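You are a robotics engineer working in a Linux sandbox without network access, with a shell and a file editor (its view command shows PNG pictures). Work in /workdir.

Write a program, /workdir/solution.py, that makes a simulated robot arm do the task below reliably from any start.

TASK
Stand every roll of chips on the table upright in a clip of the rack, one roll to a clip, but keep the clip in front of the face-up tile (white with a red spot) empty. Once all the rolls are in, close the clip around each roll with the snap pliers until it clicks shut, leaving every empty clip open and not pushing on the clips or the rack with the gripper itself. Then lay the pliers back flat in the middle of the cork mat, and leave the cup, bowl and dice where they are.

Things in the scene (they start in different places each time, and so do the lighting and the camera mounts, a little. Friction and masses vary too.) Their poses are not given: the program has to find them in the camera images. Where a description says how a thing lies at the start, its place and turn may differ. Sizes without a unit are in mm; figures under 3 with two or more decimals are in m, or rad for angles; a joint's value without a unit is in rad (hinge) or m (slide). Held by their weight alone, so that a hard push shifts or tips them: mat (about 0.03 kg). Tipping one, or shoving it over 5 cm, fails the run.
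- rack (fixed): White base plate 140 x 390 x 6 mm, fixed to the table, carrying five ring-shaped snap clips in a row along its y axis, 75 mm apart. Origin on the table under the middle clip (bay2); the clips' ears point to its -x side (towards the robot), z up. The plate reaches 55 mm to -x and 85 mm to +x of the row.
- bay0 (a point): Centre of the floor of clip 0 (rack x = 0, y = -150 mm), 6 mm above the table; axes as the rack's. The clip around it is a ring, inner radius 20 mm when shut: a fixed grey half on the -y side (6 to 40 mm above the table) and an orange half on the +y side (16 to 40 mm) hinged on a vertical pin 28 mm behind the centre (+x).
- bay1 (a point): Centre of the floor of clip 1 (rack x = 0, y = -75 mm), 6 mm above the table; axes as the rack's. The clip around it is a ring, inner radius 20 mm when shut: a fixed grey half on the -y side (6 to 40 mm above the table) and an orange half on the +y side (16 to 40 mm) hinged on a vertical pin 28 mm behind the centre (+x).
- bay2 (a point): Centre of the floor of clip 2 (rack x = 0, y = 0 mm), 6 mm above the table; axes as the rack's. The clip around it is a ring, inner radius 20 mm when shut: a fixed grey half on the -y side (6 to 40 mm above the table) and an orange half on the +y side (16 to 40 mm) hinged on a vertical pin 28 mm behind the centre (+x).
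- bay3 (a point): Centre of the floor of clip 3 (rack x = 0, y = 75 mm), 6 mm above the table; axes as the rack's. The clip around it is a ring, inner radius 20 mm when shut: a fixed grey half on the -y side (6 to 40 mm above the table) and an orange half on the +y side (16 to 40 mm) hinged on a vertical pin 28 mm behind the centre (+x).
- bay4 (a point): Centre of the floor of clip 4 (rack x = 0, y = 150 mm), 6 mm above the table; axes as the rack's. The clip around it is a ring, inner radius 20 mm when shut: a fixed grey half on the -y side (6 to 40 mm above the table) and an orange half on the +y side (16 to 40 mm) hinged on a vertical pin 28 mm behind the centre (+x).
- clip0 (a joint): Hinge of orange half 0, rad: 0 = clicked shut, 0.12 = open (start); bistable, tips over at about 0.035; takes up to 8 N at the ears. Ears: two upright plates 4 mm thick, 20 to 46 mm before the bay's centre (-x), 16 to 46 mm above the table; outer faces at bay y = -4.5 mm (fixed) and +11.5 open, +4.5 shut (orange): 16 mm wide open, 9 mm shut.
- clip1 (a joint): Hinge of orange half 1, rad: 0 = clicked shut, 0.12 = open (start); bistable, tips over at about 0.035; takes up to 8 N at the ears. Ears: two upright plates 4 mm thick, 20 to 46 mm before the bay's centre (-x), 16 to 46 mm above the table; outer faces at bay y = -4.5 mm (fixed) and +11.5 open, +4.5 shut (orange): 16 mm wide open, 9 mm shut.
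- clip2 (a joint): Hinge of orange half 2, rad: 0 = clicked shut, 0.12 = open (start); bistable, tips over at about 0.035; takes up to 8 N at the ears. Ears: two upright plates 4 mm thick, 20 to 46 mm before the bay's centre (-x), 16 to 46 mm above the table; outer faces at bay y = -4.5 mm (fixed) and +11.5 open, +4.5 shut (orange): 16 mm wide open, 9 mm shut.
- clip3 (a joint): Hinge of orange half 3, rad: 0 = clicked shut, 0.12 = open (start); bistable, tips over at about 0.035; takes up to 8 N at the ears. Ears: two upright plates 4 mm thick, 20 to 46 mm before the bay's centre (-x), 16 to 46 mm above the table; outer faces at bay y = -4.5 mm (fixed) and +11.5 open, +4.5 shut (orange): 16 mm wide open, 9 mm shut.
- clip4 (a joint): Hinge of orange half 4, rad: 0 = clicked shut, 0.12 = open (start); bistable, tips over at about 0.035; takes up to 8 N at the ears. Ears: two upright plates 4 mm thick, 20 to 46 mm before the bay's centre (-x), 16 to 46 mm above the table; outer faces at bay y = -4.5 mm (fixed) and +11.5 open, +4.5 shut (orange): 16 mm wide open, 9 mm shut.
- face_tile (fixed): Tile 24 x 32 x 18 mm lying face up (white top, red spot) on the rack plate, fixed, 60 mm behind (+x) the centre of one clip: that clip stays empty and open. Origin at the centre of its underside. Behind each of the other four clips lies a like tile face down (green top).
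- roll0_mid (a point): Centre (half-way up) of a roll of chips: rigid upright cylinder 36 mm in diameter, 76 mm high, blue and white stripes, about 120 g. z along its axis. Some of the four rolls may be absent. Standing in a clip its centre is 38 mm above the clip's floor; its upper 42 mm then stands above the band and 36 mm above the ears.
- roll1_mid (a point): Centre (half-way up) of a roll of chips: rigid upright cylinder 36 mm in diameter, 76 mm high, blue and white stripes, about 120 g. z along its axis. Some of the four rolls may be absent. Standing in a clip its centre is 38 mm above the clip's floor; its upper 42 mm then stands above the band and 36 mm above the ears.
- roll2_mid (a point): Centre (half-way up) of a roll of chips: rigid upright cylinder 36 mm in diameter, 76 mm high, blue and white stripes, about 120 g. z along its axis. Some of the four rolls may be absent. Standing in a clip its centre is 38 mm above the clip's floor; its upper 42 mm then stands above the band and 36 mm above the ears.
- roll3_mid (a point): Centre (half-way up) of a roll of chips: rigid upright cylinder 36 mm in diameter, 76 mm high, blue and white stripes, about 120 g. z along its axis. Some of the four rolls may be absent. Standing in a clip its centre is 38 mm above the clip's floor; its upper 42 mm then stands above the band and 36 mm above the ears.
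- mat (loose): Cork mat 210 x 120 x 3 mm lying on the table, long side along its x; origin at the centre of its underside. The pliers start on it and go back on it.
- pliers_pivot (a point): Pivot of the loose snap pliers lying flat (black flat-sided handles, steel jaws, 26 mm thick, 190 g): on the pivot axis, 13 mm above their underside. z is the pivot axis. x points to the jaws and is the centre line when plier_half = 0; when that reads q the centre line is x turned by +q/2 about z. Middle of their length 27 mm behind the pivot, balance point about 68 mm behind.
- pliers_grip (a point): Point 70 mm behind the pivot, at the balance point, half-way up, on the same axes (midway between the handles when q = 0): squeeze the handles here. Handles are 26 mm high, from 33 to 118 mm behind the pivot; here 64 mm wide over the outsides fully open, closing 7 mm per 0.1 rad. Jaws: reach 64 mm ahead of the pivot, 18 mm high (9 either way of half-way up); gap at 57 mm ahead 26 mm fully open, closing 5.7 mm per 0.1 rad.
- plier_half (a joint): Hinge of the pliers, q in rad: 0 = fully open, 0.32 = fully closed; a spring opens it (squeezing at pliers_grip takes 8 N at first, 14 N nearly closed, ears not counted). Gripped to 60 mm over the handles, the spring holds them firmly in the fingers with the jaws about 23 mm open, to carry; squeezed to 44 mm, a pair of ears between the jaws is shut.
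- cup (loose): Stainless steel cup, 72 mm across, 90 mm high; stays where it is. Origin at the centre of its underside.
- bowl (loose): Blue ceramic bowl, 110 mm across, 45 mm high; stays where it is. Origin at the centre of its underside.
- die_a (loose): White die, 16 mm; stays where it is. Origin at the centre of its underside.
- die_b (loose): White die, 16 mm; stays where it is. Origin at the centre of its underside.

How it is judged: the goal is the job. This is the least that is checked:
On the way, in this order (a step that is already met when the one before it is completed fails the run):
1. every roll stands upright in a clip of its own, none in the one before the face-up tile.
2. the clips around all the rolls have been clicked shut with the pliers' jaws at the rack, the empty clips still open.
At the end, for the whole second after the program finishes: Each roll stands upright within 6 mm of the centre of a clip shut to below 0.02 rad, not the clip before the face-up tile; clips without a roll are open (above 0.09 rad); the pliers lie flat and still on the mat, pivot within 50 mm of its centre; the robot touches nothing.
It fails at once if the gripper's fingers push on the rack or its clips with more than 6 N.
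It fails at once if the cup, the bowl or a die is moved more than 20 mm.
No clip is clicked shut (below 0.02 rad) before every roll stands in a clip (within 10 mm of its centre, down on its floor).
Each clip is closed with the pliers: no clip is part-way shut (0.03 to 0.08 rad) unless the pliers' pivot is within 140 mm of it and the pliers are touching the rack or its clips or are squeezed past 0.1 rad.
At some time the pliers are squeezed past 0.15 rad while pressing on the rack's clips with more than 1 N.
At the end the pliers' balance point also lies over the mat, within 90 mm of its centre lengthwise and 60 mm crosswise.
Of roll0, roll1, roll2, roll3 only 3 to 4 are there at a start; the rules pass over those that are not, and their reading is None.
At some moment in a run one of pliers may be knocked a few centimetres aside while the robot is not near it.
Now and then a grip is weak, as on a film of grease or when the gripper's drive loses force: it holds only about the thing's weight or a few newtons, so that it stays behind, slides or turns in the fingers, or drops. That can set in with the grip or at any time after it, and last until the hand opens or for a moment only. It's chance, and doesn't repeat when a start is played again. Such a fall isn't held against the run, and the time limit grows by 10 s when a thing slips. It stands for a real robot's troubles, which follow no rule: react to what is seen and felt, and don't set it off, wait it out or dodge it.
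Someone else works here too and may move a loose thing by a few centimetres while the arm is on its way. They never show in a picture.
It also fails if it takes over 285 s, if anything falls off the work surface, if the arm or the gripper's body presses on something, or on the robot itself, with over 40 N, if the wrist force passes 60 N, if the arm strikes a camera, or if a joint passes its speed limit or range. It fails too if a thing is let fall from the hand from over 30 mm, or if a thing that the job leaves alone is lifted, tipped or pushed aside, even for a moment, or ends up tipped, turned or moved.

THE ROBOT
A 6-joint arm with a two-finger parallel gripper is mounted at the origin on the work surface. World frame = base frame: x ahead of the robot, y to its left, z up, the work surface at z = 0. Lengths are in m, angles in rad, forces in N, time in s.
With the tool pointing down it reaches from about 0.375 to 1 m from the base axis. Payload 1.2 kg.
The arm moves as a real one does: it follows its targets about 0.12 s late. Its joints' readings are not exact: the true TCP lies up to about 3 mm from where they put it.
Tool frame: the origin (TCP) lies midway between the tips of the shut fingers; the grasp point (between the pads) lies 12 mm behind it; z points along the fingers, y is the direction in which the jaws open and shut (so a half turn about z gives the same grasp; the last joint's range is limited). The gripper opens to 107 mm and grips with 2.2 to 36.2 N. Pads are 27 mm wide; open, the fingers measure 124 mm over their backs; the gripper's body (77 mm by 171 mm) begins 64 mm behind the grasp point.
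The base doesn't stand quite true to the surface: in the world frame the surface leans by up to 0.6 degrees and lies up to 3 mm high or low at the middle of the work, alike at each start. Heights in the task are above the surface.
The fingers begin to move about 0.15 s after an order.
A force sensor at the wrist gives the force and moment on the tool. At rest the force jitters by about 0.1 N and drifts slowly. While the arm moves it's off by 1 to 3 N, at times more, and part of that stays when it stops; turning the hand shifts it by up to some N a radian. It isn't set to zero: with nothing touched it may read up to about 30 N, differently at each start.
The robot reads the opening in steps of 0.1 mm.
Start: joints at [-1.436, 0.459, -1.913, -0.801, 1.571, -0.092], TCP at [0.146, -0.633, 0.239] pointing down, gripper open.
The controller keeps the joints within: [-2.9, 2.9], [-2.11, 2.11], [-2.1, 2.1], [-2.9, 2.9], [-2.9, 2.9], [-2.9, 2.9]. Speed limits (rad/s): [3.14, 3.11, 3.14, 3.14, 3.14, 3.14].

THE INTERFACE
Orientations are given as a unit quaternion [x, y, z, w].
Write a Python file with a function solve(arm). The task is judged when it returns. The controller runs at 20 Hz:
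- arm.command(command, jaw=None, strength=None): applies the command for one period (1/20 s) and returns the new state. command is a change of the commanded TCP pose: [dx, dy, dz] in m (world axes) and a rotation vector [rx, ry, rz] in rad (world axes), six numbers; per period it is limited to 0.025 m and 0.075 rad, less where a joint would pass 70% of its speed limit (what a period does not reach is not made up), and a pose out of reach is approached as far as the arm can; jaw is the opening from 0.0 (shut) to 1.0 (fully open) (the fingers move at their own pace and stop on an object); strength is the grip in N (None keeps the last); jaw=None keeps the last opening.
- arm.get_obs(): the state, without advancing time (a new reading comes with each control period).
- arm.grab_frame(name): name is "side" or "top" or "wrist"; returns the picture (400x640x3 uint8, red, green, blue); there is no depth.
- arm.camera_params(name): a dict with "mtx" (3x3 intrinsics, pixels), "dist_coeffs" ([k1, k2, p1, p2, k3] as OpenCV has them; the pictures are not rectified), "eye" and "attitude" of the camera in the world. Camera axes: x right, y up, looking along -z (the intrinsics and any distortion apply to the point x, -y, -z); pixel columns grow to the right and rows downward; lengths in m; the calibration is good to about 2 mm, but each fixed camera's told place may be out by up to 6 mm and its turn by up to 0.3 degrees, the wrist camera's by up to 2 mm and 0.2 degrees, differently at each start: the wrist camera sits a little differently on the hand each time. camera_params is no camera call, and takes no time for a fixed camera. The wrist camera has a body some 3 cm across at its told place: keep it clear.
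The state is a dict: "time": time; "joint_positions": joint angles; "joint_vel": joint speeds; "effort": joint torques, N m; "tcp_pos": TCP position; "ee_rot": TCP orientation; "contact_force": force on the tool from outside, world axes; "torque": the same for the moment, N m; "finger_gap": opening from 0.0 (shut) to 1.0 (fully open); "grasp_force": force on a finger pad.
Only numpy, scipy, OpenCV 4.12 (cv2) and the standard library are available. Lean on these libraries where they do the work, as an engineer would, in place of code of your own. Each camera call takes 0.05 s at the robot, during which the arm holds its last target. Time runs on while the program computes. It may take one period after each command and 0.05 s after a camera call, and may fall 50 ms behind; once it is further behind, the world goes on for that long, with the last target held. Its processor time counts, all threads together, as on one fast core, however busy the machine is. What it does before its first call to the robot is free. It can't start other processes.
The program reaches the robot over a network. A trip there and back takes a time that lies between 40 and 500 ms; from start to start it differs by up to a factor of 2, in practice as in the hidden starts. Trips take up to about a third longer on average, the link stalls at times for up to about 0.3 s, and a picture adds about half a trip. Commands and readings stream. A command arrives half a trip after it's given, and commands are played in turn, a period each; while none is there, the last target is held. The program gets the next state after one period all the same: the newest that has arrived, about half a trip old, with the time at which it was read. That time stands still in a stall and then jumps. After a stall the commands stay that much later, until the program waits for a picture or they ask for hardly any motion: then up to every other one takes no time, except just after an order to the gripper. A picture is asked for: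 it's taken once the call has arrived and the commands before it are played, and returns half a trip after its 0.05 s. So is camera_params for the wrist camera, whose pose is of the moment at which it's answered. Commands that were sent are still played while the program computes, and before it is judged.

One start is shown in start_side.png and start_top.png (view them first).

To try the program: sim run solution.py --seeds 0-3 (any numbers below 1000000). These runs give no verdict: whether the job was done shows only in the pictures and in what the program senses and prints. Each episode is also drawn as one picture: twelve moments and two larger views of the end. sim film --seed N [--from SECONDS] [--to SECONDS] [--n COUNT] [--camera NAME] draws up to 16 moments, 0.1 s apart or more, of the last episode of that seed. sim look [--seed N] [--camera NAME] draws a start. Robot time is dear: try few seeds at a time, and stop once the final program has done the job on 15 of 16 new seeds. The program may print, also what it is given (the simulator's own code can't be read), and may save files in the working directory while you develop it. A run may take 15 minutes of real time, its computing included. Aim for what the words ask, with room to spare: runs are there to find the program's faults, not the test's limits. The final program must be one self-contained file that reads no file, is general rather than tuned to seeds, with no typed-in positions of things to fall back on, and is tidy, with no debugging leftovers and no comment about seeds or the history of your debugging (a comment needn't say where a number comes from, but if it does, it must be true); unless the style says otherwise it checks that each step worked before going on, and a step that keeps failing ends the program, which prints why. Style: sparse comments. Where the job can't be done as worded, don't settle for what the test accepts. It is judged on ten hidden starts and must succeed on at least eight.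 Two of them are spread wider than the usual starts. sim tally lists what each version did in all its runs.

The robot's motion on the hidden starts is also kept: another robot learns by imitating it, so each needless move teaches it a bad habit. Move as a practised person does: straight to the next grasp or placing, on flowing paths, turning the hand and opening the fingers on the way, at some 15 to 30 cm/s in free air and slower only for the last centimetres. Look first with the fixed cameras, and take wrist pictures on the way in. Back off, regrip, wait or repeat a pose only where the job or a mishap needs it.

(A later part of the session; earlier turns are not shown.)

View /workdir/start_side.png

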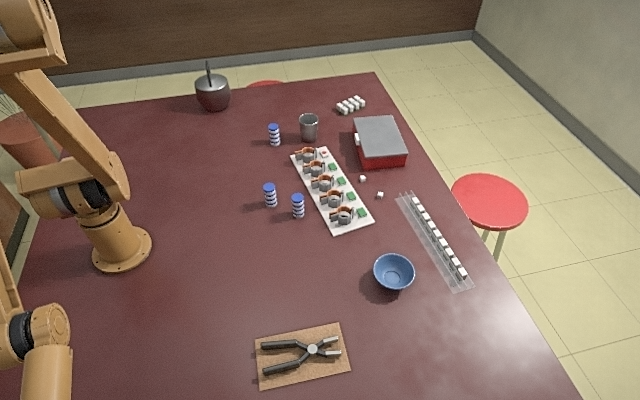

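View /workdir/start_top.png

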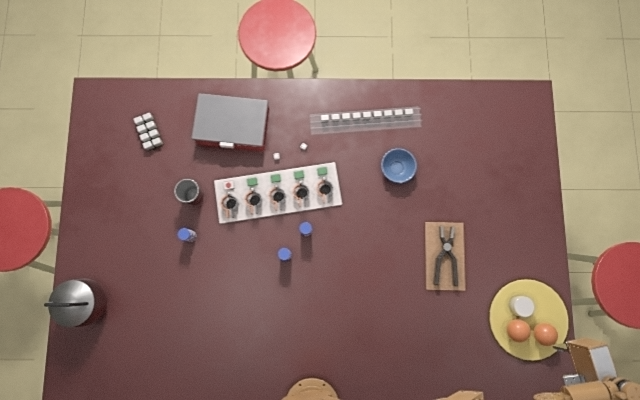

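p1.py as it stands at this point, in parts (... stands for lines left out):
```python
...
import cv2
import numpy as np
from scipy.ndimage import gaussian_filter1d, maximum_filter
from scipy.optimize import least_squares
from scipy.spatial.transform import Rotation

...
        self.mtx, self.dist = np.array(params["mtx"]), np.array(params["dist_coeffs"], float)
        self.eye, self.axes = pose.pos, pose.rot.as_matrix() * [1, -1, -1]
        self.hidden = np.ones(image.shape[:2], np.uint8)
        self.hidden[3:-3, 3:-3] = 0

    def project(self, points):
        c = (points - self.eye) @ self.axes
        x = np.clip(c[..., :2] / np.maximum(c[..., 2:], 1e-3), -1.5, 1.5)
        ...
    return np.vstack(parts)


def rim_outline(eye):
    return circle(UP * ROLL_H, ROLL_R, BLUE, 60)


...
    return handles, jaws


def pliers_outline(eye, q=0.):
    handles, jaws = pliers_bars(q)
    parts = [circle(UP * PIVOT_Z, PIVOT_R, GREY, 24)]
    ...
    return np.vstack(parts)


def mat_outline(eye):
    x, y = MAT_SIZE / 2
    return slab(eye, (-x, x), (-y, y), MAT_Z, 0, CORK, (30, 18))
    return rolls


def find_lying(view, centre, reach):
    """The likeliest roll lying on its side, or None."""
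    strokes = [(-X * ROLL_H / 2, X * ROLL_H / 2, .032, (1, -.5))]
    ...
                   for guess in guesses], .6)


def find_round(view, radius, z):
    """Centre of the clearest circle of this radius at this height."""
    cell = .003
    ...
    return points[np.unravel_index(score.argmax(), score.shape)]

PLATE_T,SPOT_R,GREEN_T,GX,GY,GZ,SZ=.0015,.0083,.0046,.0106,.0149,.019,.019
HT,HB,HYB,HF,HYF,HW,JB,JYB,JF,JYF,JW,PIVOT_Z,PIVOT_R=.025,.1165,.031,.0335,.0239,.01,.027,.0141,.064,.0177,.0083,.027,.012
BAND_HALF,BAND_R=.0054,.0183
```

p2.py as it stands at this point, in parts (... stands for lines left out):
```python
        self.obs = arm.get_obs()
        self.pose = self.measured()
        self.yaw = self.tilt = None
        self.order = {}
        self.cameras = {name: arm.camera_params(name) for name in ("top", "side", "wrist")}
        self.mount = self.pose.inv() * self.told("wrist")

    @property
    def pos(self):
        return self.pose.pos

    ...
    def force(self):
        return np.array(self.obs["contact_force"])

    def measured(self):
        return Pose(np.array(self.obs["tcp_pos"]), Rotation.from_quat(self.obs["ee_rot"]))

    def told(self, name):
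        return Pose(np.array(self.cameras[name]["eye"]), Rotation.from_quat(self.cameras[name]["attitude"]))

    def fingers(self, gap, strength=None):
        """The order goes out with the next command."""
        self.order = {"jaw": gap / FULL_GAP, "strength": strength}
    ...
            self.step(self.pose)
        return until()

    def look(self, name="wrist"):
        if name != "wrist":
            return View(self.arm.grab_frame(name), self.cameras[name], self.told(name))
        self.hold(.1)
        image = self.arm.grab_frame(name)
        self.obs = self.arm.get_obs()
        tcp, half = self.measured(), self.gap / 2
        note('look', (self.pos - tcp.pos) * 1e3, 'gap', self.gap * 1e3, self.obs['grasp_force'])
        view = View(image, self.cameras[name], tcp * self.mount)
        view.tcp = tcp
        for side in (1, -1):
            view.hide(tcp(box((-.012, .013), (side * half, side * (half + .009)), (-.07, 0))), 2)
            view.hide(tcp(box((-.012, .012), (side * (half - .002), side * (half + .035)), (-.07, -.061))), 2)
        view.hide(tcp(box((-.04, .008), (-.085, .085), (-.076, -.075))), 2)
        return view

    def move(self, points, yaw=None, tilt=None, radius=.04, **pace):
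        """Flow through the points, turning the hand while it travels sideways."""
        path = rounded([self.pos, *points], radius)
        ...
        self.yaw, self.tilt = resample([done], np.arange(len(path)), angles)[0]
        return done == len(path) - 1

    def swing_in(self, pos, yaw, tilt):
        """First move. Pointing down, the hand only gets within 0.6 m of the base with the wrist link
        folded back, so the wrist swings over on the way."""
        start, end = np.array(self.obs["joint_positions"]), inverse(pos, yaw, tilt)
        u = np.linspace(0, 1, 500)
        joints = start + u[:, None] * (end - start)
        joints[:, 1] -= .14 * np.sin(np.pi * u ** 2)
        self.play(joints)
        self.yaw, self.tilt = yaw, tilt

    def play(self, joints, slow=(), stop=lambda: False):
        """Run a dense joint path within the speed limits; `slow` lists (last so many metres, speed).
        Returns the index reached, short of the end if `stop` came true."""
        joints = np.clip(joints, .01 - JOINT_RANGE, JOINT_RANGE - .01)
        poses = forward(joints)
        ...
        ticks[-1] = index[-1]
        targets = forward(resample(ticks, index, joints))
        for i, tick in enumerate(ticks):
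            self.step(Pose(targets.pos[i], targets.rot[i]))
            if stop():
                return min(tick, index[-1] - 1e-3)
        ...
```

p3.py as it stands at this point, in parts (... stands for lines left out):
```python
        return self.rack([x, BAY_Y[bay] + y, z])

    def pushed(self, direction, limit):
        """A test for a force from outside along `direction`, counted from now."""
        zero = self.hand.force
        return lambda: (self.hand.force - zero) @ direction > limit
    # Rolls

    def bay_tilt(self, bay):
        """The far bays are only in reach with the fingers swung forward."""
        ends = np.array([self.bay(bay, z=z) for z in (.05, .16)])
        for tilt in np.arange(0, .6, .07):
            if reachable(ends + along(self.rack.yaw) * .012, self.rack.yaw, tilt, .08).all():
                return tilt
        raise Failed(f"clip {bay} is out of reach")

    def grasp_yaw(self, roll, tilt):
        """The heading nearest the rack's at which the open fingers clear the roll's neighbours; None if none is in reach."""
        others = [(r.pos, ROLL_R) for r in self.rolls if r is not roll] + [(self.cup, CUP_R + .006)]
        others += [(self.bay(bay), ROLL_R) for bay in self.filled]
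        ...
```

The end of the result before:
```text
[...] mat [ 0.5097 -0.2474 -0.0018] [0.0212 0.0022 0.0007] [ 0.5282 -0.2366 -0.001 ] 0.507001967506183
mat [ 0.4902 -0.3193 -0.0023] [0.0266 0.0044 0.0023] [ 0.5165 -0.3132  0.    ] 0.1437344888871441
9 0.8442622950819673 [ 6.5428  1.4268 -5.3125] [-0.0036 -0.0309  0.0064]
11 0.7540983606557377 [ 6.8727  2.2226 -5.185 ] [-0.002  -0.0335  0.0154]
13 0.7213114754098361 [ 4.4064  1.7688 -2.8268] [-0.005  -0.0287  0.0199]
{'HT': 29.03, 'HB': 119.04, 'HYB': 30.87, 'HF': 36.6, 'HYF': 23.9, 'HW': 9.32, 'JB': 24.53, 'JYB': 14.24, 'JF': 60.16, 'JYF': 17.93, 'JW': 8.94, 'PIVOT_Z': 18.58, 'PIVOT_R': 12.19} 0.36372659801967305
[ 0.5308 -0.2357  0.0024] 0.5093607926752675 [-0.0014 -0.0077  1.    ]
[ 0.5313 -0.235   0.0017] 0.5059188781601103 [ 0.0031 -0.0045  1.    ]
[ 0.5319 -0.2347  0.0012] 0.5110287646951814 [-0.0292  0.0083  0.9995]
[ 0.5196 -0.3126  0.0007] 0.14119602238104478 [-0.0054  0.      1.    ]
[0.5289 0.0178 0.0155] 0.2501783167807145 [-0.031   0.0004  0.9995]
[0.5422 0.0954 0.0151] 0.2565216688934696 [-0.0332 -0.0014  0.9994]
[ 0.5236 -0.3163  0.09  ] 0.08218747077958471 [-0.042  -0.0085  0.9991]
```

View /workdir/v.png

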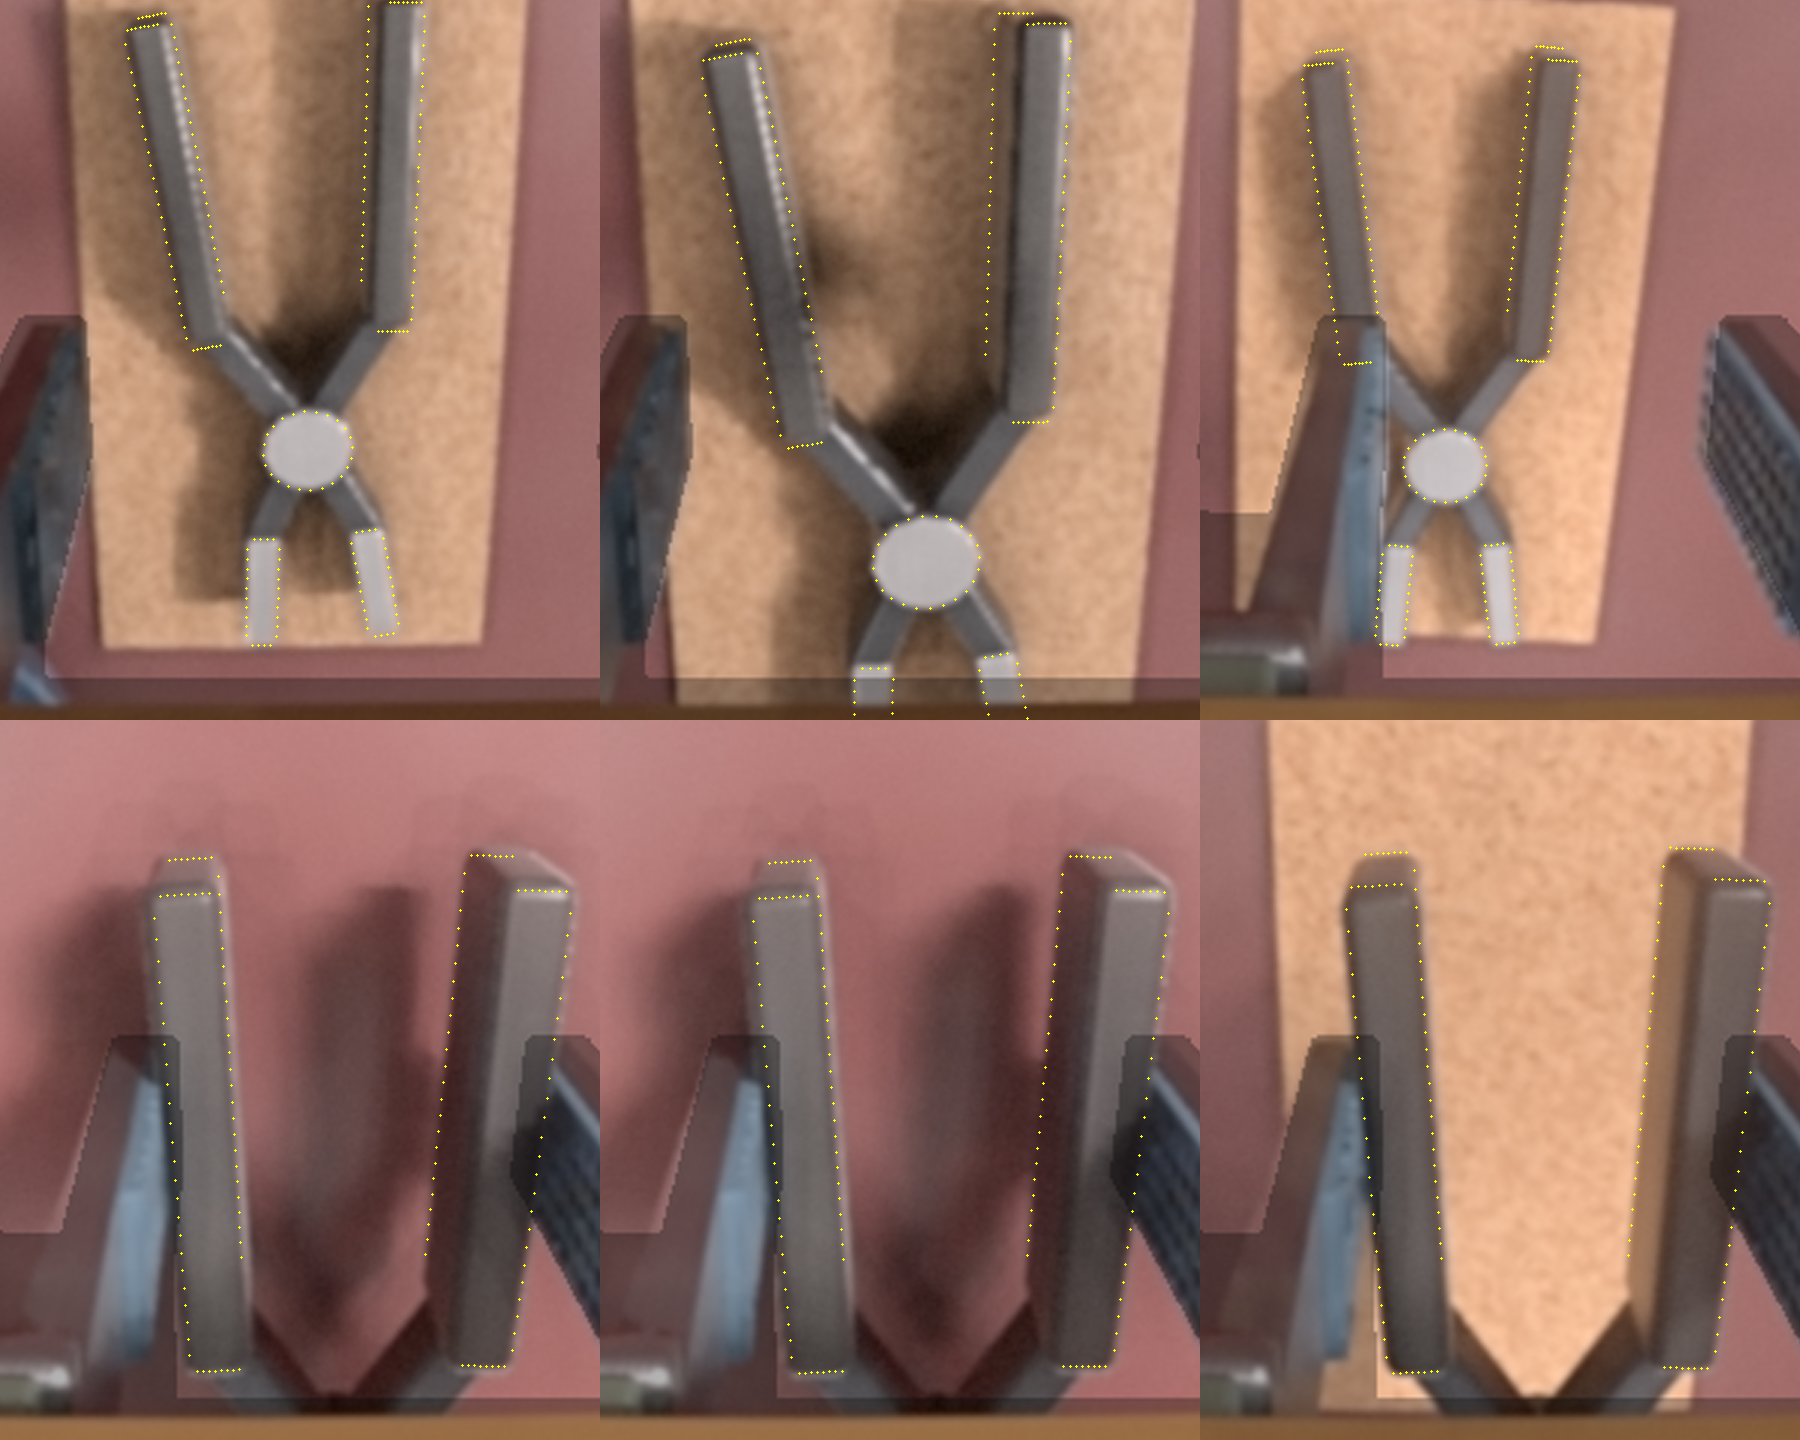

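```bash
cd /workdir; python3 - <<'E'
s=open('p1.py').read()
s=s.replace("from scipy.optimize import least_squares","from scipy.optimize import least_squares, linear_sum_assignment")
s=s.replace("HT,HB,HYB,HF,HYF,HW,JB,JYB,JF,JYF,JW,PIVOT_Z,PIVOT_R=.025,.1165,.031,.0335,.0239,.01,.027,.0141,.064,.0177,.0083,.027,.012","HT,HB,HYB,HF,HYF,HW,JB,JYB,JF,JYF,JW,PIVOT_Z,PIVOT_R=.026,.117,.0309,.034,.0239,.0096,.027,.0142,.063,.0178,.0086,.023,.012")
a=s.index('def pliers_outline');b=s.index('def mat_outline')
s=s[:a]+'''def pliers_outline(eye, q=0., held=False):
    """Lying, the handles' sides mirror what they lie on, so only their tops count."""
    handles, jaws = pliers_bars(q)
    parts = [circle(UP * PIVOT_Z, PIVOT_R, GREY, 24)]
    for bars, thick, colour, counts in ((handles, HT * held, ANY if held else GREY, (24, 8)), (jaws, 0, GREY, (10, 4))):
        for rear, front, width in bars:
            bar = flat(rear, np.arctan2(*(front - rear)[1::-1]))
            sides = (-width / 2, width / 2)
            rows = slab(bar.inv()(eye), (0, span(rear, front)), sides, 0, thick, colour, counts)
            if thick:
                rows = np.r_[rows, line(Y * sides[0], Y * sides[1], -X, colour, counts[1])]
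            parts.append(placed(rows, bar))
    return np.vstack(parts)


'''+s[b:]
s=s.replace('''def rim_outline(eye):
    return circle(UP * ROLL_H, ROLL_R, BLUE, 60)''','''def rim_outline(eye, colour=BLUE):
    return circle(UP * ROLL_H, ROLL_R, colour, 60)''')
s=s.replace("        self.hidden[3:-3, 3:-3] = 0\n","        self.hidden[3:-3, 3:-3] = 0\n        self.tcp = None\n")
open('p1.py','w').write(s)

s=open('p2.py').read()
s=s.replace('''        self.cameras = {name: arm.camera_params(name) for name in ("top", "side", "wrist")}
        self.mount = self.pose.inv() * self.told("wrist")
''','''        self.cameras = {name: arm.camera_params(name) for name in ("top", "side", "wrist")}
        self.mounts = {name: Pose(np.array(told["eye"]), Rotation.from_quat(told["attitude"]))
                       for name, told in self.cameras.items()}
        self.mounts["wrist"] = self.pose.inv() * self.mounts["wrist"]
''')
a=s.index('    def told');b=s.index('    def fingers');s=s[:a]+s[b:]
s=s.replace('''    def measured(self):''','''    @property
    def grip(self):
        return self.obs["grasp_force"]

    def measured(self):''')
a=s.index('    def look');b=s.index('        for side in (1, -1):')
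s=s[:a]+'''    def look(self, name="wrist"):
        if name != "wrist":
            return View(self.arm.grab_frame(name), self.cameras[name], self.mounts[name])
        for _ in range(3):
            self.hold(.1)
            image = self.arm.grab_frame(name)
            self.obs = self.arm.get_obs()
            if np.abs(self.obs["joint_vel"]).max() < .04:
                break
        tcp, half = self.measured(), self.gap / 2
        slip = self.pose.inv() * tcp
        note('look', slip.pos * 1e3, slip.rot.as_rotvec(), np.abs(self.obs["joint_vel"]).max(), _, 'gap', self.gap * 1e3, self.grip)
        if self.adrift or np.linalg.norm(slip.pos) > .003 or slip.rot.magnitude() > .008:
            self.pose, self.adrift = tcp, False
        view = View(image, self.cameras[name], tcp * self.mounts[name])
        view.tcp = tcp
'''+s[b:]
s=s.replace("        self.order = {}\n        self.cam","        self.order, self.adrift = {}, False\n        self.cam")
s=s.replace('''        self.play(joints)
        self.yaw, self.tilt = yaw, tilt''','''        self.play(joints, **pace)
        self.yaw, self.tilt, self.adrift = yaw, tilt, True''').replace("def swing_in(self, pos, yaw, tilt):","def swing_in(self, pos, yaw, tilt, **pace):")
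s=s.replace("so the wrist swings over on the way.","so the wrist swings over on the way. The target drifts a little in the singularity.")
s=s.replace("slow=(), stop=lambda: False):","slow=(), stop=lambda: False, gap=None):").replace('''        Returns the index''','''        The fingers go to `gap` half-way. Returns the index''')
s=s.replace('''            self.step(Pose(targets''','''            if gap is not None and i == len(ticks) // 2:
                self.fingers(gap)
            self.step(Pose(targets''')
open('p2.py','w').write(s)
E
cat > p3.py <<'E'

# ---------------------------------------------------------------- the job

TRIES = 5
TRAVEL_Z = .125
ROLL_GRIP_Z, ROLL_GAP, ROLL_FORCE = .063, .054, 14
SEAT = (.0002, .0015)  # middle of an open clip
PLIERS_GAP, CARRY_GAP, SHUT_GAP, PLIERS_FORCE = .086, .062, .044, 32
PLIERS_TCP = np.array([-GRIP_BACK, 0, .006])
JAW_TIPS = np.array([JAW_REACH, 0, PLIERS_H / 2])
JAW_Z, JAW_X, CLEAR_X, OPEN_Y = .033, -.031, -.062, .0044  # the jaws' tips, from the centre of a bay
HAND_POINTS = np.r_[box((-.014, .014), (-.037, .037), (0, -.03, -.06)),
                    box((-.039, 0, .039), np.linspace(-.086, .086, 7), (-.076, -.11, -.15)),
                    box((.06, .098), (-.042, 0), (-.137, -.177))]


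def is_lying(roll):
    return abs(roll.axis[2]) < .6


def middle(roll):
    return roll(UP * ROLL_H / 2)


class Job:
    def __init__(self, arm):
        self.hand = Hand(arm)
        top, side = self.hand.look("top"), self.hand.look("side")
        self.rack, self.spare = find_rack(top)
        self.cup, self.bowl = find_round(top, CUP_R, CUP_H), find_round(top, BOWL_R, BOWL_H)
        self.mat = find_mat(top, WORK_CENTRE, WORK_REACH)
        self.pliers = self.mat and find_pliers(top, self.mat(UP * MAT_Z), .12)
        self.rolls = find_standing(top, WORK_CENTRE, WORK_REACH)
        self.rolls += [roll for roll in find_standing(side, WORK_CENTRE, WORK_REACH)
                       if len(self.rolls) < 4 and all(span(roll.pos, other.pos) > .04 for other in self.rolls)]
        if not (self.rolls and self.pliers):
            raise Failed("cannot see the rolls, the mat or the pliers")
        self.total = len(self.rolls)
        self.filled, self.shut = set(), set()
        self.held = None
        self.rack_fits = self.mishaps = 0
        note('rack', self.rack.pos, self.rack.yaw, self.spare, [r.pos[:2] for r in self.rolls])

    def run(self):
        done = False
        while not done:
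            progress = len(self.filled) + len(self.shut)
            try:
                done = self.next_step()
            except Mishap as what:
                print(f"{self.hand.obs['time']:.1f} s: {what}")
                self.mishaps += 1
                if self.mishaps > TRIES:
                    raise Failed(f"a step keeps failing: {what}")
            if len(self.filled) + len(self.shut) > progress:
                self.mishaps = 0

    def next_step(self):
        if len(self.filled) < self.total:
            self.stow_roll()
        elif self.held is None:
            self.pick_pliers()
        elif self.filled - self.shut:
            self.shut_clip(min(self.filled - self.shut))
        else:
            self.return_pliers()
            return True
        return False

    def bay(self, bay, x=0., y=0., z=0.):
        return self.rack([x, BAY_Y[bay] + y, z])

    def on_table(self, pos):
        return level(pos, self.rack.pos[2] - (pos - self.rack.pos)[:2] @ self.rack.axis[:2])

    def over_rack(self, points, margin=0.):
        local = self.rack.inv()(points)
        return (np.abs(local[..., 0] - .015) < .07 + margin) & (np.abs(local[..., 1]) < .195 + margin)

    def posts(self, but=None):
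        """Tall things in the way, as (place, radius, height)."""
        rolls = [(middle(roll), ROLL_H / 2, 2 * ROLL_R) if is_lying(roll) else (roll.pos, ROLL_R, ROLL_H)
                 for roll in self.rolls if roll is not but]
        return (rolls + [(self.bay(bay), ROLL_R, FLOOR_Z + ROLL_H) for bay in self.filled]
                + [(self.cup, CUP_R + .004, CUP_H), (self.bowl, BOWL_R, BOWL_H)])

    def pushed(self, direction, limit):
        """A test for a force from outside along `direction`, counted from now."""
        zero = self.hand.force
        return lambda: (self.hand.force - zero) @ direction > limit

    def go_over(self, pos, yaw, tilt, gap):
        hand = self.hand
        if hand.yaw is None:
            hand.swing_in(pos, yaw, tilt, gap=gap)
        elif span(hand.pos, pos) < .03:
            hand.move([level(hand.pos, pos[2]), pos], yaw, tilt, gap=gap)
        else:
            hand.move([level(hand.pos, max(hand.pos[2], pos[2])), pos], yaw, tilt, gap=gap)

    def lookouts(self):
        """Pictures from the top camera with the arm drawn aside, first one way, then the other."""
        for bearing in (-.9, .9):
            self.go_over(along(bearing) * .48 + UP * .2, bearing / 2, 0, None)
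            self.hand.hold(.1)
            yield self.hand.look("top")

    # Rolls

    def stow_roll(self):
        if not self.rolls:
            self.survey()
        fallen = [roll for roll in self.rolls if is_lying(roll) or self.over_rack(roll.pos)]
        roll, bay = self.next_roll(fallen[:1] or self.rolls)
        tilt = self.bay_tilt(bay)
        roll = self.approach_roll(roll, tilt)
        if is_lying(roll):
            self.stand_up(roll)
        elif not self.has_landed(roll):
            self.pick_roll(roll, tilt)
            self.seat_roll(bay)

    def bay_tilt(self, bay):
        """The far bays are only in reach with the fingers swung forward."""
        ends = np.array([self.bay(bay, .015, z=z) for z in (.05, .165)])
        for tilt in np.arange(0, .6, .07):
            if reachable(ends, self.rack.yaw, tilt, .08).all():
                return tilt
        raise Failed(f"clip {bay} is out of reach")

    def grasp_yaw(self, roll, tilt):
        """The heading nearest the rack's at which the open fingers clear the roll's neighbours; None if none is in reach."""
        turns = np.linspace(-1.6, 1.6, 33)
        yaws, cost = self.rack.yaw + turns, np.abs(turns)
        for pos, radius, height in self.posts(roll):
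            if height > .04:
                x, y = np.abs(about(UP, -yaws).apply(pos - roll.pos)).T[:2]
                room = np.hypot(np.maximum(x - .015 - .03 * np.sin(tilt), 0), np.maximum(y - ROLL_GAP / 2 - .01, 0))
                cost += 300 * np.maximum(.012 + radius - room, 0)
        for z in (.05, TRAVEL_Z + .04):
            cost[~reachable(level(middle(roll), z), yaws, np.full(len(yaws), tilt), .1)] = np.inf
        return yaws[cost.argmin()] if cost.min() < np.inf else None

    def next_roll(self, rolls):
        """First roll and bay of the shortest tour that stows these rolls."""
        spots = {bay: self.bay(bay) for bay in range(5) if bay != self.spare and bay not in self.filled}
        tilts = {bay: self.bay_tilt(bay) for bay in spots}
        barred = {(i, tilt): self.grasp_yaw(roll, tilt) is None for i, roll in enumerate(rolls) for tilt in set(tilts.values())}
        carry = {(i, bay): span(roll.pos, spots[bay]) + .3 * tilts[bay] + 10 * barred[i, tilts[bay]]
                 for i, roll in enumerate(rolls) for bay in spots}
        fetch = {(i, bay): span(roll.pos, spot) for i, roll in enumerate(rolls)
                 for bay, spot in {**spots, None: self.hand.pos}.items()}
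        tours = [(order, bays) for order in permutations(range(len(rolls))) for bays in permutations(spots, len(rolls))]
        order, bays = min(tours, key=lambda t: sum(carry[k] for k in zip(*t)) + sum(fetch[k] for k in zip(t[0], (None, *t[1]))))
        return rolls[order[0]], bays[0]

    def approach_roll(self, roll, tilt):
        """Stop above a roll and look at it; follow it if it has been moved."""
        for _ in range(3):
            yaw = self.grasp_yaw(roll, tilt)
            if yaw is None:
                raise Failed("a roll is out of reach")
            hover = level(middle(roll), TRAVEL_Z + EAR_Z * self.over_rack(middle(roll), .02))
            self.go_over(hover + (UP - along(yaw)) * .02 * max(self.mishaps - 1, 0), yaw, tilt, ROLL_GAP)
            found = self.sight_roll(self.hand.look(), roll)
            if found is None:
                self.rolls = []
                raise Mishap("a roll is not where it was")
            note('roll', (found.pos - roll.pos) * 1e3, found.axis)
            self.rolls = [found if other is roll else other for other in self.rolls]
            roll = found
            if span(middle(roll), hover) < .04:
                break
        return roll

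    def sight_roll(self, view, roll):
        """Find a roll again in a wrist picture, and note any neighbour that has been moved."""
        place = self.on_table(middle(roll))
        others = [other for other in self.rolls if other is not roll]
        for bay in self.filled:
            view.hide(roll_hull(flat(self.bay(bay, *SEAT, FLOOR_Z))), 5)
        levels = (0, FLOOR_Z, .04) if self.over_rack(place, .02) else (0,)
        if not is_lying(roll):
            for z in levels:
                seen = find_standing(view, place + UP * z, .11)
                if len(levels) > 1:
                    seen = [fit(view, roll_outline, r, (.003, .003, .008), (.05, .05, 1e-4), (4, 2, 2)) for r in seen]
                    seen = [r for r, share in seen if share > .55]
                known = [roll] + others
                costs = np.array([[span(a.pos, b.pos) for b in seen] for a in known]).reshape(len(known), -1)
                pairs = {i: seen[j] for i, j in zip(*linear_sum_assignment(costs)) if costs[i, j] < .1}
                if 0 in pairs:
                    self.rolls = [roll] + [pairs[i] if i in pairs and span(pairs[i].pos, r.pos) > .02 else r
                                           for i, r in enumerate(known) if i]
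                    return pairs[0]
            glaring = surest([fit(view, lambda eye: rim_outline(eye, ANY), flat(place), (.008, .008, 1e-5), 1e-4, (18, 8, 3, 2))], .8)
            if glaring:
                return glaring
        for other in others:
            view.hide(roll_hull(other), 5)
        return find_lying(view, place, .13, levels)

    def survey(self, view=None):
        """Find the rolls that are not yet in their clips."""
        for view in [view] if view else self.lookouts():
            self.rolls = [roll for roll in find_standing(view, WORK_CENTRE, WORK_REACH)
                          if all(span(roll.pos, self.bay(bay)) > .015 for bay in self.filled)]
            for roll in self.rolls + [flat(self.bay(bay, z=FLOOR_Z)) for bay in self.filled]:
                view.hide(roll_hull(roll), 1)
            while len(self.rolls) + len(self.filled) < self.total and (roll := find_lying(view, WORK_CENTRE, WORK_REACH, (0,))):
                self.rolls.append(roll)
                view.hide(roll_hull(roll), 1)
            self.rolls = self.rolls[:4 - len(self.filled)]
            note('survey', [(middle(r), is_lying(r)) for r in self.rolls])
            if self.rolls:
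                return
        raise Mishap("cannot find a missing roll")

    def has_landed(self, roll):
        """Count a roll in that has slipped into a clip that it may use."""
        for bay in set(range(5)) - {self.spare}:
            off = roll.pos - self.bay(bay, *SEAT, FLOOR_Z)
            if span(off, 0) < .007 and abs(off[2]) < .008:
                self.rolls = [other for other in self.rolls if other is not roll]
                self.filled.add(bay)
                return True
        return False

    def grasp_roll(self, roll, pads, yaw, tilt):
        """Bring the middle of the pads to `pads` and grip."""
        hand = self.hand
        tcp = pads + hand_turn(yaw, tilt).apply(UP * PAD_DEPTH)
        start = hand.pos
        if not hand.move([level(tcp, min(start[2], roll.pos[2] + .1)), tcp], yaw, tilt, radius=.02,
                         slow=[(.015, .08)], stop=self.pushed(UP, 7)):
            hand.move([level(hand.pos, start[2])])
            raise Mishap("the fingers met something on the way to a roll")
        hand.fingers(0, ROLL_FORCE)
        hand.hold(1.2, until=lambda: self.roll_lost() or hand.grip > 1 and hand.gap < 2 * ROLL_R + .002)
        if abs(hand.gap - 2 * ROLL_R) > .003:
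            self.let_go(ROLL_GAP)
            raise Mishap("the fingers did not close on the roll")
        self.rolls = [other for other in self.rolls if other is not roll]
        held = hand.pose.inv() * roll
        self.held = Pose(held.pos - Y * middle(held)[1], held.rot)

    def pick_roll(self, roll, tilt):
        yaw = self.grasp_yaw(roll, tilt)
        if yaw is None:
            raise Failed("a roll is out of reach")
        if abs(yaw - self.hand.yaw) < .15:
            yaw = self.hand.yaw
        self.grasp_roll(roll, roll(UP * ROLL_GRIP_Z), yaw, tilt)
        self.held = Pose(self.held.pos, hand_turn(0, tilt).inv())

    def roll_lost(self):
        return self.hand.gap < 2 * ROLL_R - .005

    def let_go(self, gap):
        self.hand.fingers(gap)
        self.hand.hold(.2)
        self.held = None

    def carry_roll(self, points, yaw=None, tilt=None, stop=lambda: False, **pace):
        hand = self.hand
        done = not self.roll_lost() and hand.move(points, yaw, tilt, stop=lambda: self.roll_lost() or stop(), **pace)
        self.check_roll()
        return done

    def check_roll(self):
        if self.roll_lost():
            self.rolls.append(flat(self.on_table(middle(self.hand.measured() * self.held))))
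            self.held = None
            self.hand.fingers(ROLL_GAP)
            raise Mishap("a roll slipped from the fingers")

    def sight_bay(self):
        """Measure the held roll and the rack in one picture, so that the camera's errors cancel."""
        hand = self.hand
        view = hand.look()
        self.check_roll()
        guess = view.tcp * self.held
        roll, share = fit(view, roll_outline, guess, .002, (.004, .015, 1e-4), (4, 2, 2))
        if share < .8:
            slid = [guess * Pose(UP * (ROLL_GRIP_Z + dz), about(Y, swing)) * flat(-UP * ROLL_GRIP_Z)
                    for dz in (-.018, -.012, -.006, 0, .006, .012) for swing in (-.12, 0, .12)]
            roll, share = max([(roll, share + .05)] + [fit(view, roll_outline, g, (.004, .002, .003), (.004, .06, 1e-4), (6, 3, 2))
                                                       for g in slid], key=lambda f: f[1])
        note('held', share, (view.tcp.inv()(roll.pos) - self.held.pos) * 1e3, roll.axis)
        for other in [roll] + self.rolls + [flat(self.bay(bay, *SEAT, FLOOR_Z)) for bay in self.filled]:
            view.hide(roll_hull(other))
        if share > .75:
            # The fingers centre the roll, which shows how far to the side the camera really sits.
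            aside = Y * np.clip(view.tcp.inv()(roll(UP * ROLL_GRIP_Z))[1], -.004, .004) / (self.rack_fits + 1)
            hand.mounts["wrist"] = flat(-aside) * hand.mounts["wrist"]
            view.eye = view.eye - view.tcp.rot.apply(aside)
            self.held = flat(-aside) * view.tcp.inv() * roll
        for reaches in ((6, 3, 2), (28, 14, 6, 3, 2))[not self.rack_fits:]:
            rack, share = fit(view, lambda eye: rack_outline(eye, self.spare), self.rack,
                              (.008, .008, .003), (.004, .004, .015), reaches)
            note('rack', hand.tilt, share, (rack.pos - self.rack.pos) * 1e3, rack.pos, rack.yaw, rack.axis)
            if share > .6:
                if not self.rack_fits:
                    self.correct_top_camera(flat(rack.pos, rack.yaw) * flat(self.rack.pos, self.rack.yaw).inv())
                self.rack, self.rack_fits = rack, self.rack_fits + 1
                return
        if not self.rack_fits:
            raise Failed("cannot make out the rack from the wrist")

    def correct_top_camera(self, fix):
        self.hand.mounts["top"] = fix * self.hand.mounts["top"]
        self.rolls = [fix * roll for roll in self.rolls]
        self.cup, self.bowl, self.mat, self.pliers = fix(self.cup), fix(self.bowl), fix * self.mat, fix * self.pliers

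    def seat_roll(self, bay):
        hand = self.hand
        hover = self.bay(bay, *SEAT, EAR_Z + .024) - hand_turn(self.rack.yaw, hand.tilt).apply(self.held.pos)
        way = np.linspace(hand.pos, hover, 40)
        crowded = self.over_rack(hand.pos) or any(span(way, pos).min() < radius + ROLL_R + .02
                                                  for pos, radius, height in self.posts() if height > .05)
        top = hover[2] + (.04 if crowded else .01)
        self.carry_roll([level(hand.pos, top), level(hover, top), hover], self.rack.yaw, radius=.04 if crowded else .05)
        for _ in range(3):
            self.sight_bay()
            lean = (self.rack.rot.inv() * hand.pose.rot * self.held.rot).apply(UP)[0]
            tilt = hand.tilt + lean if abs(lean) > .03 and reachable(hover, hand.yaw, hand.tilt + lean) else hand.tilt
            mouth = self.bay(bay, *SEAT, .04) - hand_turn(self.rack.yaw, tilt).apply(self.held(UP * .017) - UP * 0)+UP*.017
            seat = mouth - UP * (.04 - FLOOR_Z - .001)
            seat[2] = max(seat[2], self.bay(bay, z=.044)[2] + .014 * abs(np.sin(tilt)))
            note('shift', (mouth - hand.pos) * 1e3, lean)
            blocked = self.pushed(UP, 5)
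            if abs(tilt - hand.tilt) > 0:
                self.carry_roll([mouth + UP * .016], self.rack.yaw, tilt)
            if (self.carry_roll([mouth + UP * .014, seat], self.rack.yaw, radius=.008, slow=[(.042, .06)], stop=blocked)
                    or hand.measured().pos[2] < seat[2] + .006):
                self.let_go(ROLL_GAP)
                self.filled.add(bay)
                return
            print(f"{hand.obs['time']:.1f} s: a roll caught on clip {bay}")
            self.carry_roll([level(hand.pos, hover[2])])
        raise Failed(f"a roll will not go into clip {bay}")

    # A roll that has fallen over is gripped with the hand leaning one way and stood up by leaning it the other way.

    def has_room(self, pads, yaw, tilt, but):
        tcp = Pose(pads + hand_turn(yaw, tilt).apply(UP * PAD_DEPTH), hand_turn(yaw, tilt))
        if not reachable(np.array([tcp.pos, level(tcp.pos, TRAVEL_Z + .02)]), yaw, tilt, .12).all():
            return False
        q = inverse(tcp.pos, yaw, tilt)
        points = tcp(HAND_POINTS)
        low = points[points[:, 2] < .11]
        return not (tcp(-UP * HAND)[2] - WRIST_LINK * np.cos(q[1] - q[2] + q[3]) < .15
                    or (self.over_rack(low, .015) & (low[:, 2] < EAR_Z + .015)).any()
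                    or (self.rack.inv()(low)[:, 0] > .07).any()
                    or ((span(low, self.mat.pos) < .15) & (low[:, 2] < .045)).any()
                    or any(((span(low, pos) < radius + .022) & (low[:, 2] < height + .015)).any()
                           for pos, radius, height in self.posts(but)))

    def free_spots(self, near, but):
        """Clear places on the table between the robot and the rack, nearest first."""
        spots = np.array([r * along(bearing) for r in np.arange(.38, .6, .035) for bearing in np.arange(-.6, .8, .08)])
        clear = (self.rack.inv()(spots)[:, 0] < -.115) & (span(spots, self.mat.pos) > .17)
        for pos, radius, _ in self.posts(but):
            clear &= span(spots, pos) > radius + .06
        return [self.on_table(spot) for spot in sorted(spots[clear], key=lambda spot: span(spot, near))]

    def stand_up(self, roll):
        hand, centre = self.hand, middle(roll)
        heading = np.arctan2(roll.axis[1], roll.axis[0])
        yaws = sorted((wrap(heading), wrap(heading + np.pi)), key=lambda yaw: abs(yaw - hand.yaw))
        spots = self.free_spots(centre, roll)
        pads = centre + UP * .005
        grasps = [(yaw, tilt) for yaw in yaws for tilt in (np.pi / 4, -np.pi / 4)
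                  if not self.over_rack(centre, .03) and self.has_room(pads, yaw, tilt, roll)]
        for yaw, tilt in grasps:
            for spot in spots:
                for turn in (0, .5, -.5, 1, -1):
                    if self.has_room(spot + UP * .04, yaw + turn, -tilt, roll):
                        return self.shift_roll(roll, pads, (yaw, tilt), spot + UP * ROLL_H / 2, (yaw + turn, -tilt))
        # No room to lean the hand here: lay the roll down where there is.
        yaws = [yaw for yaw in yaws if reachable(np.array([pads, level(pads, TRAVEL_Z + .04)]), yaw, 0).all()]
        if self.over_rack(centre, .04):
            pads[2] = max(pads[2], self.on_table(centre)[2] + EAR_Z + PAD_DEPTH + .003)
        if yaws and pads[2] < centre[2] + .012:
            for spot in spots:
                for yaw in np.arctan2(spot[1], spot[0]) + np.array([0, 1.2, -1.2, .6, -.6]):
                    if self.has_room(spot + UP * (ROLL_R + .005), yaw, np.pi / 4, roll):
                        return self.shift_roll(roll, pads, (yaws[0], 0), spot + UP * ROLL_R, (yaw, 0))
        raise Failed("a roll has fallen where the hand cannot get at it")

    def shift_roll(self, roll, pads, grasp, centre, release):
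        hand, high = self.hand, TRAVEL_Z + .035
        note('shift_roll', pads, grasp, centre, release)
        self.go_over(level(pads + hand_turn(*grasp).apply(UP * PAD_DEPTH), max(TRAVEL_Z, pads[2] + .08)), *grasp, ROLL_GAP + .01)
        self.grasp_roll(roll, pads, *grasp)
        end = centre + UP * .001 - hand_turn(*release).apply(middle(self.held))
        self.carry_roll([level(hand.pos, .1)] + [level(hand.pos, high)] * (span(hand.pos, end) > .05))
        self.carry_roll([level(end, max(hand.pos[2], .12))], *release)
        self.carry_roll([end], slow=[(.02, .04)], stop=self.pushed(UP, 6))
        roll = hand.pose * self.held
        self.rolls.append(roll if is_lying(roll) else flat(self.on_table(centre)))
        self.let_go(ROLL_GAP + .01)
        hand.move([level(hand.pos, TRAVEL_Z)])

    # Pliers

    def pick_pliers(self):
        hand = self.hand
        for _ in range(3):
            hover = level(self.pliers(PLIERS_TCP), TRAVEL_Z + .02 * self.mishaps)
            self.go_over(hover, self.pliers.yaw, 0, PLIERS_GAP)
            view = hand.look()
            mat = span(hover, self.mat.pos) < .12 and find_mat(view, self.on_table(self.mat.pos), .1)
            self.mat = mat or self.mat
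            place = self.on_table(self.pliers(-X * PLIERS_MID))
            pliers = find_pliers(view, level(place, mat.pos[2] + MAT_Z) if mat else place, .1)
            if pliers is None:
                self.pliers = next(filter(None, (find_pliers(v, WORK_CENTRE, .45) for v in self.lookouts())), self.pliers)
                raise Mishap("the pliers are not where they were")
            note('pliers', pliers.pos, pliers.yaw, pliers.axis, 'mat', self.mat.pos, self.mat.yaw, bool(mat))
            self.pliers = pliers = flat(pliers.pos, pliers.yaw)
            if span(pliers(PLIERS_TCP), hover) < .04 and abs(wrap(pliers.yaw - hand.yaw)) < .5:
                break
        if not self.shut and self.stray_rolls():
            raise Mishap("not every roll is in its clip")
        if self.over_rack(pliers(box((-.084, -.056), (-.054, .054), [0])), .003).any():
            raise Failed("the pliers lie too close to the rack to be picked up")
        grasp = pliers(PLIERS_TCP)
        grasp[2] = max(grasp[2], self.on_table(grasp)[2] + .005)
        if not hand.move([level(grasp, .06), grasp], pliers.yaw, slow=[(.02, .08)], stop=self.pushed(UP, 8)):
            hand.move([level(hand.pos, TRAVEL_Z)])
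            raise Mishap("the fingers met something on the way to the pliers")
        hand.fingers(CARRY_GAP, PLIERS_FORCE)
        if not hand.hold(1, until=lambda: hand.gap < CARRY_GAP + .001 and hand.grip > 4):
            self.let_go(PLIERS_GAP)
            raise Mishap("the fingers did not get hold of the pliers")
        self.held = hand.pose.inv() * pliers * flat(X * .001)

    def stray_rolls(self):
        """With the arm at the mat the top camera sees the rack: look for rolls outside it and for bare clip floors."""
        view = self.hand.look("top")
        seen = find_standing(view, WORK_CENTRE, WORK_REACH)
        self.rolls = [roll for roll in seen if all(span(roll.pos, self.bay(bay)) > .015 for bay in self.filled)]
        floors = view.colours(view.project(self.rack(box([0], BAY_Y, [FLOOR_Z])))[None])[0]
        self.filled -= {bay for bay in self.filled if floors[bay].max() < 80 and floors[bay] @ BLUE < 8
                        and all(span(roll.pos, self.bay(bay)) > .015 for roll in seen)}
        note('check', [self.rack.inv()(r.pos)[:2] for r in seen], self.filled)
        self.rolls = self.rolls[:4 - len(self.filled)]
        self.total = max(self.total, len(self.filled) + len(self.rolls))
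        return len(self.filled) < self.total

    def pliers_lost(self):
        return self.hand.grip < .3 and self.hand.gap < CARRY_GAP + .001

    def check_pliers(self):
        hand = self.hand
        if self.pliers_lost() and not hand.hold(.1, until=lambda: not self.pliers_lost()):
            pliers = hand.measured() * self.held
            self.pliers, self.held = flat(self.on_table(pliers.pos), pliers.yaw), None
            raise Mishap("the pliers slipped from the fingers")

    def carry_pliers(self, points, yaw=None, stop=lambda: False, **pace):
        done = self.hand.move(points, yaw, stop=lambda: self.pliers_lost() or stop(), **pace)
        if not done and not stop():
            self.check_pliers()
            raise Mishap("the grip on the pliers faltered")
        return done

    def sight_pliers(self):
        """Measure how the handles lie in the fingers. Returns the picture and whether they lie well."""
        hand = self.hand
        view = hand.look()
        self.check_pliers()
        q = np.clip((.0663 - hand.gap) / .0835, 0, .32)
        grip = flat(-X * GRIP_BACK)
        for shift, reaches in ((.002, (5, 3, 2)), (.008, (20, 10, 5, 3, 2))):
            pose, share = fit(view, lambda eye: placed(pliers_outline(grip(eye), q, True), grip.inv()), view.tcp * self.held * grip,
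                              (shift, .001, shift / 2), (.004, shift * 4, .02), reaches)
            held = view.tcp.inv() * pose * grip.inv()
            d = self.held.inv() * held
            note('in hand', share, d(grip.pos) * 1e3 + X * 70, d.rot.as_rotvec(), 'tip', held(JAW_TIPS) * 1e3)
            if share > .6:
                self.held = held
                break
        for rear, front, width in pliers_bars(q)[0]:
            view.hide((view.tcp * self.held)(np.r_[rear + box((0,), (-width, width), (0, -PLIERS_H)), front + box((.03,), (-width, width), (0, -PLIERS_H))]))
        off = self.held(-X * GRIP_BACK)
        return view, share > .6 and abs(off[0]) < .012 and off[2] < .017 and abs(self.held.rot.apply(X)[2]) < .12

    def pliers_yaw(self, yaw):
        """The hand's heading that gives the held pliers this heading."""
        return yaw - Pose(X, hand_turn(0, 0) * self.held.rot).yaw

    def jaws_at(self, bay, x, y, z=JAW_Z):
        """TCP position that puts the tips of the jaws, square to the rack, at this point of a bay."""
        pos = self.bay(bay, x, y, z) - hand_turn(self.pliers_yaw(self.rack.yaw), 0).apply(self.held(JAW_TIPS))
        return level(pos, max(pos[2], self.on_table(pos)[2] + .015))

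    def back_out(self):
        """Waypoints, if any are needed, that draw the jaws back from the clips."""
        x, y, _ = self.rack.inv()((self.hand.pose * self.held)(JAW_TIPS))
        depth = x - CLEAR_X + .008
        return [self.hand.pos - along(self.rack.yaw) * depth] if depth > .012 and abs(y) < .16 else []

    def lay_down(self, points, yaw=None):
        self.carry_pliers(points, yaw, slow=[(.02, .06)], stop=self.pushed(UP, 12))
        pliers = self.hand.pose * self.held
        self.pliers = flat(pliers.pos, pliers.yaw)
        self.let_go(PLIERS_GAP)

    def regrip(self, why):
        """Put the pliers on the table before the rack, so as to take a fresh hold."""
        back = (self.back_out() or [self.hand.pos])[0] - along(self.rack.yaw) * .01
        self.lay_down([back, self.on_table(back) + UP * .006])
        raise Mishap(why)

    def shut_clip(self, bay):
        hand, yaw = self.hand, self.rack.yaw
        aside = OPEN_Y + .002 * (0, 0, 1, -1)[self.mishaps % 4]
        way = self.back_out()
        if not way:
            front = self.jaws_at(bay, CLEAR_X, aside)
            across = self.rack.inv()(hand.pos)[1] - BAY_Y[bay]
            via = self.jaws_at(bay, CLEAR_X - .025, np.clip(across, -.06, .06), .07)
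            self.carry_pliers([level(hand.pos, via[2]), via, front], self.pliers_yaw(yaw))
            if not self.sight_pliers()[1]:
                self.regrip("the pliers have shifted in the fingers")
        lined_up = self.jaws_at(bay, CLEAR_X - .008 if way else CLEAR_X + .006, aside)
        blocked = self.pushed(-along(yaw), 6)
        if not self.carry_pliers(way + [lined_up, self.jaws_at(bay, JAW_X, aside)], self.pliers_yaw(yaw),
                                 radius=.018 if way else .004, slow=[(.02, .06)], stop=blocked):
            self.carry_pliers([self.jaws_at(bay, CLEAR_X - .01, aside)])
            raise Mishap(f"the jaws met the ears of clip {bay}")
        zero = hand.force
        hand.fingers(SHUT_GAP, PLIERS_FORCE)
        hand.hold(.05)
        hand.move([self.jaws_at(bay, JAW_X - .002, 0)])
        # Shut ears stop the handles just short of the ordered gap, with a force well over the spring's.
        clicked = hand.hold(.7, until=lambda: hand.gap < SHUT_GAP + .0018 and hand.grip > 20)
        stalled = hand.gap > SHUT_GAP + .0018
        note('  sq', bay, hand.gap * 1e3, hand.grip, self.rack.rot.inv().apply(hand.force - zero))
        hand.fingers(CARRY_GAP)
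        hand.hold(.2)
        if clicked:
            self.shut.add(bay)
        if not self.sight_pliers()[1] or stalled:
            self.regrip("the grip on the pliers is too weak" if stalled else "the pliers have shifted in the fingers")
        if not clicked:
            raise Mishap(f"the jaws missed the ears of clip {bay}")

    def resting_place(self):
        """TCP position and heading that lay the held pliers along the middle of the mat."""
        yaw = self.hand.yaw + wrap(2 * (self.mat.yaw - self.hand.yaw)) / 2
        pos = self.mat.pos + UP * (MAT_Z + .0005) - along(yaw) * (GRIP_BACK - PLIERS_MID)
        return pos - hand_turn(self.pliers_yaw(yaw), 0).apply(self.held(-X * GRIP_BACK)), self.pliers_yaw(yaw)

    def return_pliers(self):
        hand = self.hand
        rest, yaw = self.resting_place()
        way = [point - along(self.rack.yaw) * .02 + UP * .01 for point in self.back_out()] or [level(hand.pos, .07)]
        if self.rack.inv()(hand.pos)[1] > BAY_Y[min(self.filled)] - .06:
            way.append(self.jaws_at(min(self.filled), CLEAR_X - .025, -.06, .075))
        self.carry_pliers(way + [rest + UP * .07], yaw)
        view, _ = self.sight_pliers()
        mat = find_mat(view, self.mat.pos, .09)
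        note('mat', mat and (mat.pos - self.mat.pos) * 1e3)
        if mat and span(mat.pos, self.mat.pos) > .006:
            self.mat = flat(level(mat.pos, self.mat.pos[2]), mat.yaw)
        rest, yaw = self.resting_place()
        self.lay_down([rest + UP * .04, rest], yaw)
        hand.move([level(hand.pos, .075)])
        view = hand.look()
        pliers = surest([fit(view, pliers_outline, self.pliers, .003, (.01, .01, .03), (8, 4, 2))], .55) or find_pliers(view, self.pliers.pos, .1)
        note('end', pliers and self.mat.inv()(pliers.pos))
        if pliers is None or span(pliers(-X * PLIERS_MID), self.mat.pos) > .015:
            self.pliers = pliers or self.pliers
            raise Mishap("the pliers do not lie in the middle of the mat")


def solve(arm):
    try:
        Job(arm).run()
    except Failed as reason:
        print("Stopped:", reason)
E
python3 - <<'E'
s=open('p1.py').read()
a=s.index('def find_lying');b=s.index('def find_round')
s=s[:a]+'''def find_lying(view, centre, reach, levels):
    """The likeliest roll lying on its side on one of these levels above `centre`, or None."""
    strokes = [(-X * ROLL_H / 2, X * ROLL_H / 2, .032, (1, -.5))]
    strokes += [(X * (z - ROLL_H / 2 - .004), X * (z - ROLL_H / 2 + .004), .032, (0, .6)) for z in BAND_Z]
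    fits = []
    for z in levels:
        for pos, yaw in search(view, centre + UP * (z + .03), reach, .0025, lambda c: (np.clip(4 * blueness(c), 0, 1), brightness(c)),
                               strokes, np.arange(-1.6, 1.6, .16), 3):
            guess = Pose(view.on_plane(view.project(pos), pos[2] - .012)[0] - along(yaw) * ROLL_H / 2, about(UP, yaw) * about(Y, np.pi / 2))
            loose = len(levels) > 1
            fits.append(fit(view, roll_outline, guess, (.01 if loose else .001, .005, .005), (.15, .15 if loose else .01, 1e-4), view.reaches(pos)))
    return surest(fits, .6)


'''+s[b:]
open('p1.py','w').write(s)
E
sed -i 's/self.held(UP \* .017) - UP \* 0)+UP\*.017/self.held(UP * .017)) + UP * .017/' p3.py
cat > a.py <<'E'
from off import *
from p1 import *
import glob
for f in sorted(glob.glob('d/s*.pkl')):
    d=pickle.load(open(f,'rb'));v=View(d['top'],d['top_p'],C(d['top_p']));w=View(d['side'],d['side_p'],C(d['side_p']))
    a=find_standing(v,WORK_CENTRE,WORK_REACH);b=find_standing(w,WORK_CENTRE,WORK_REACH)
    for r in a: v.hide(roll_hull(r),1)
    t=time.process_time();l=find_lying(v,WORK_CENTRE,WORK_REACH,(0,))
    print(len(a),[round(min(span(x.pos,y.pos) for y in a)*1e3) for x in b],find_round(v,BOWL_R,BOWL_H),l and l.pos,time.process_time()-t)
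E
python3 a.py; cat p1.py p2.py p3.py rec.py > t.py; time sim run t.py --seeds 0,2,3
```

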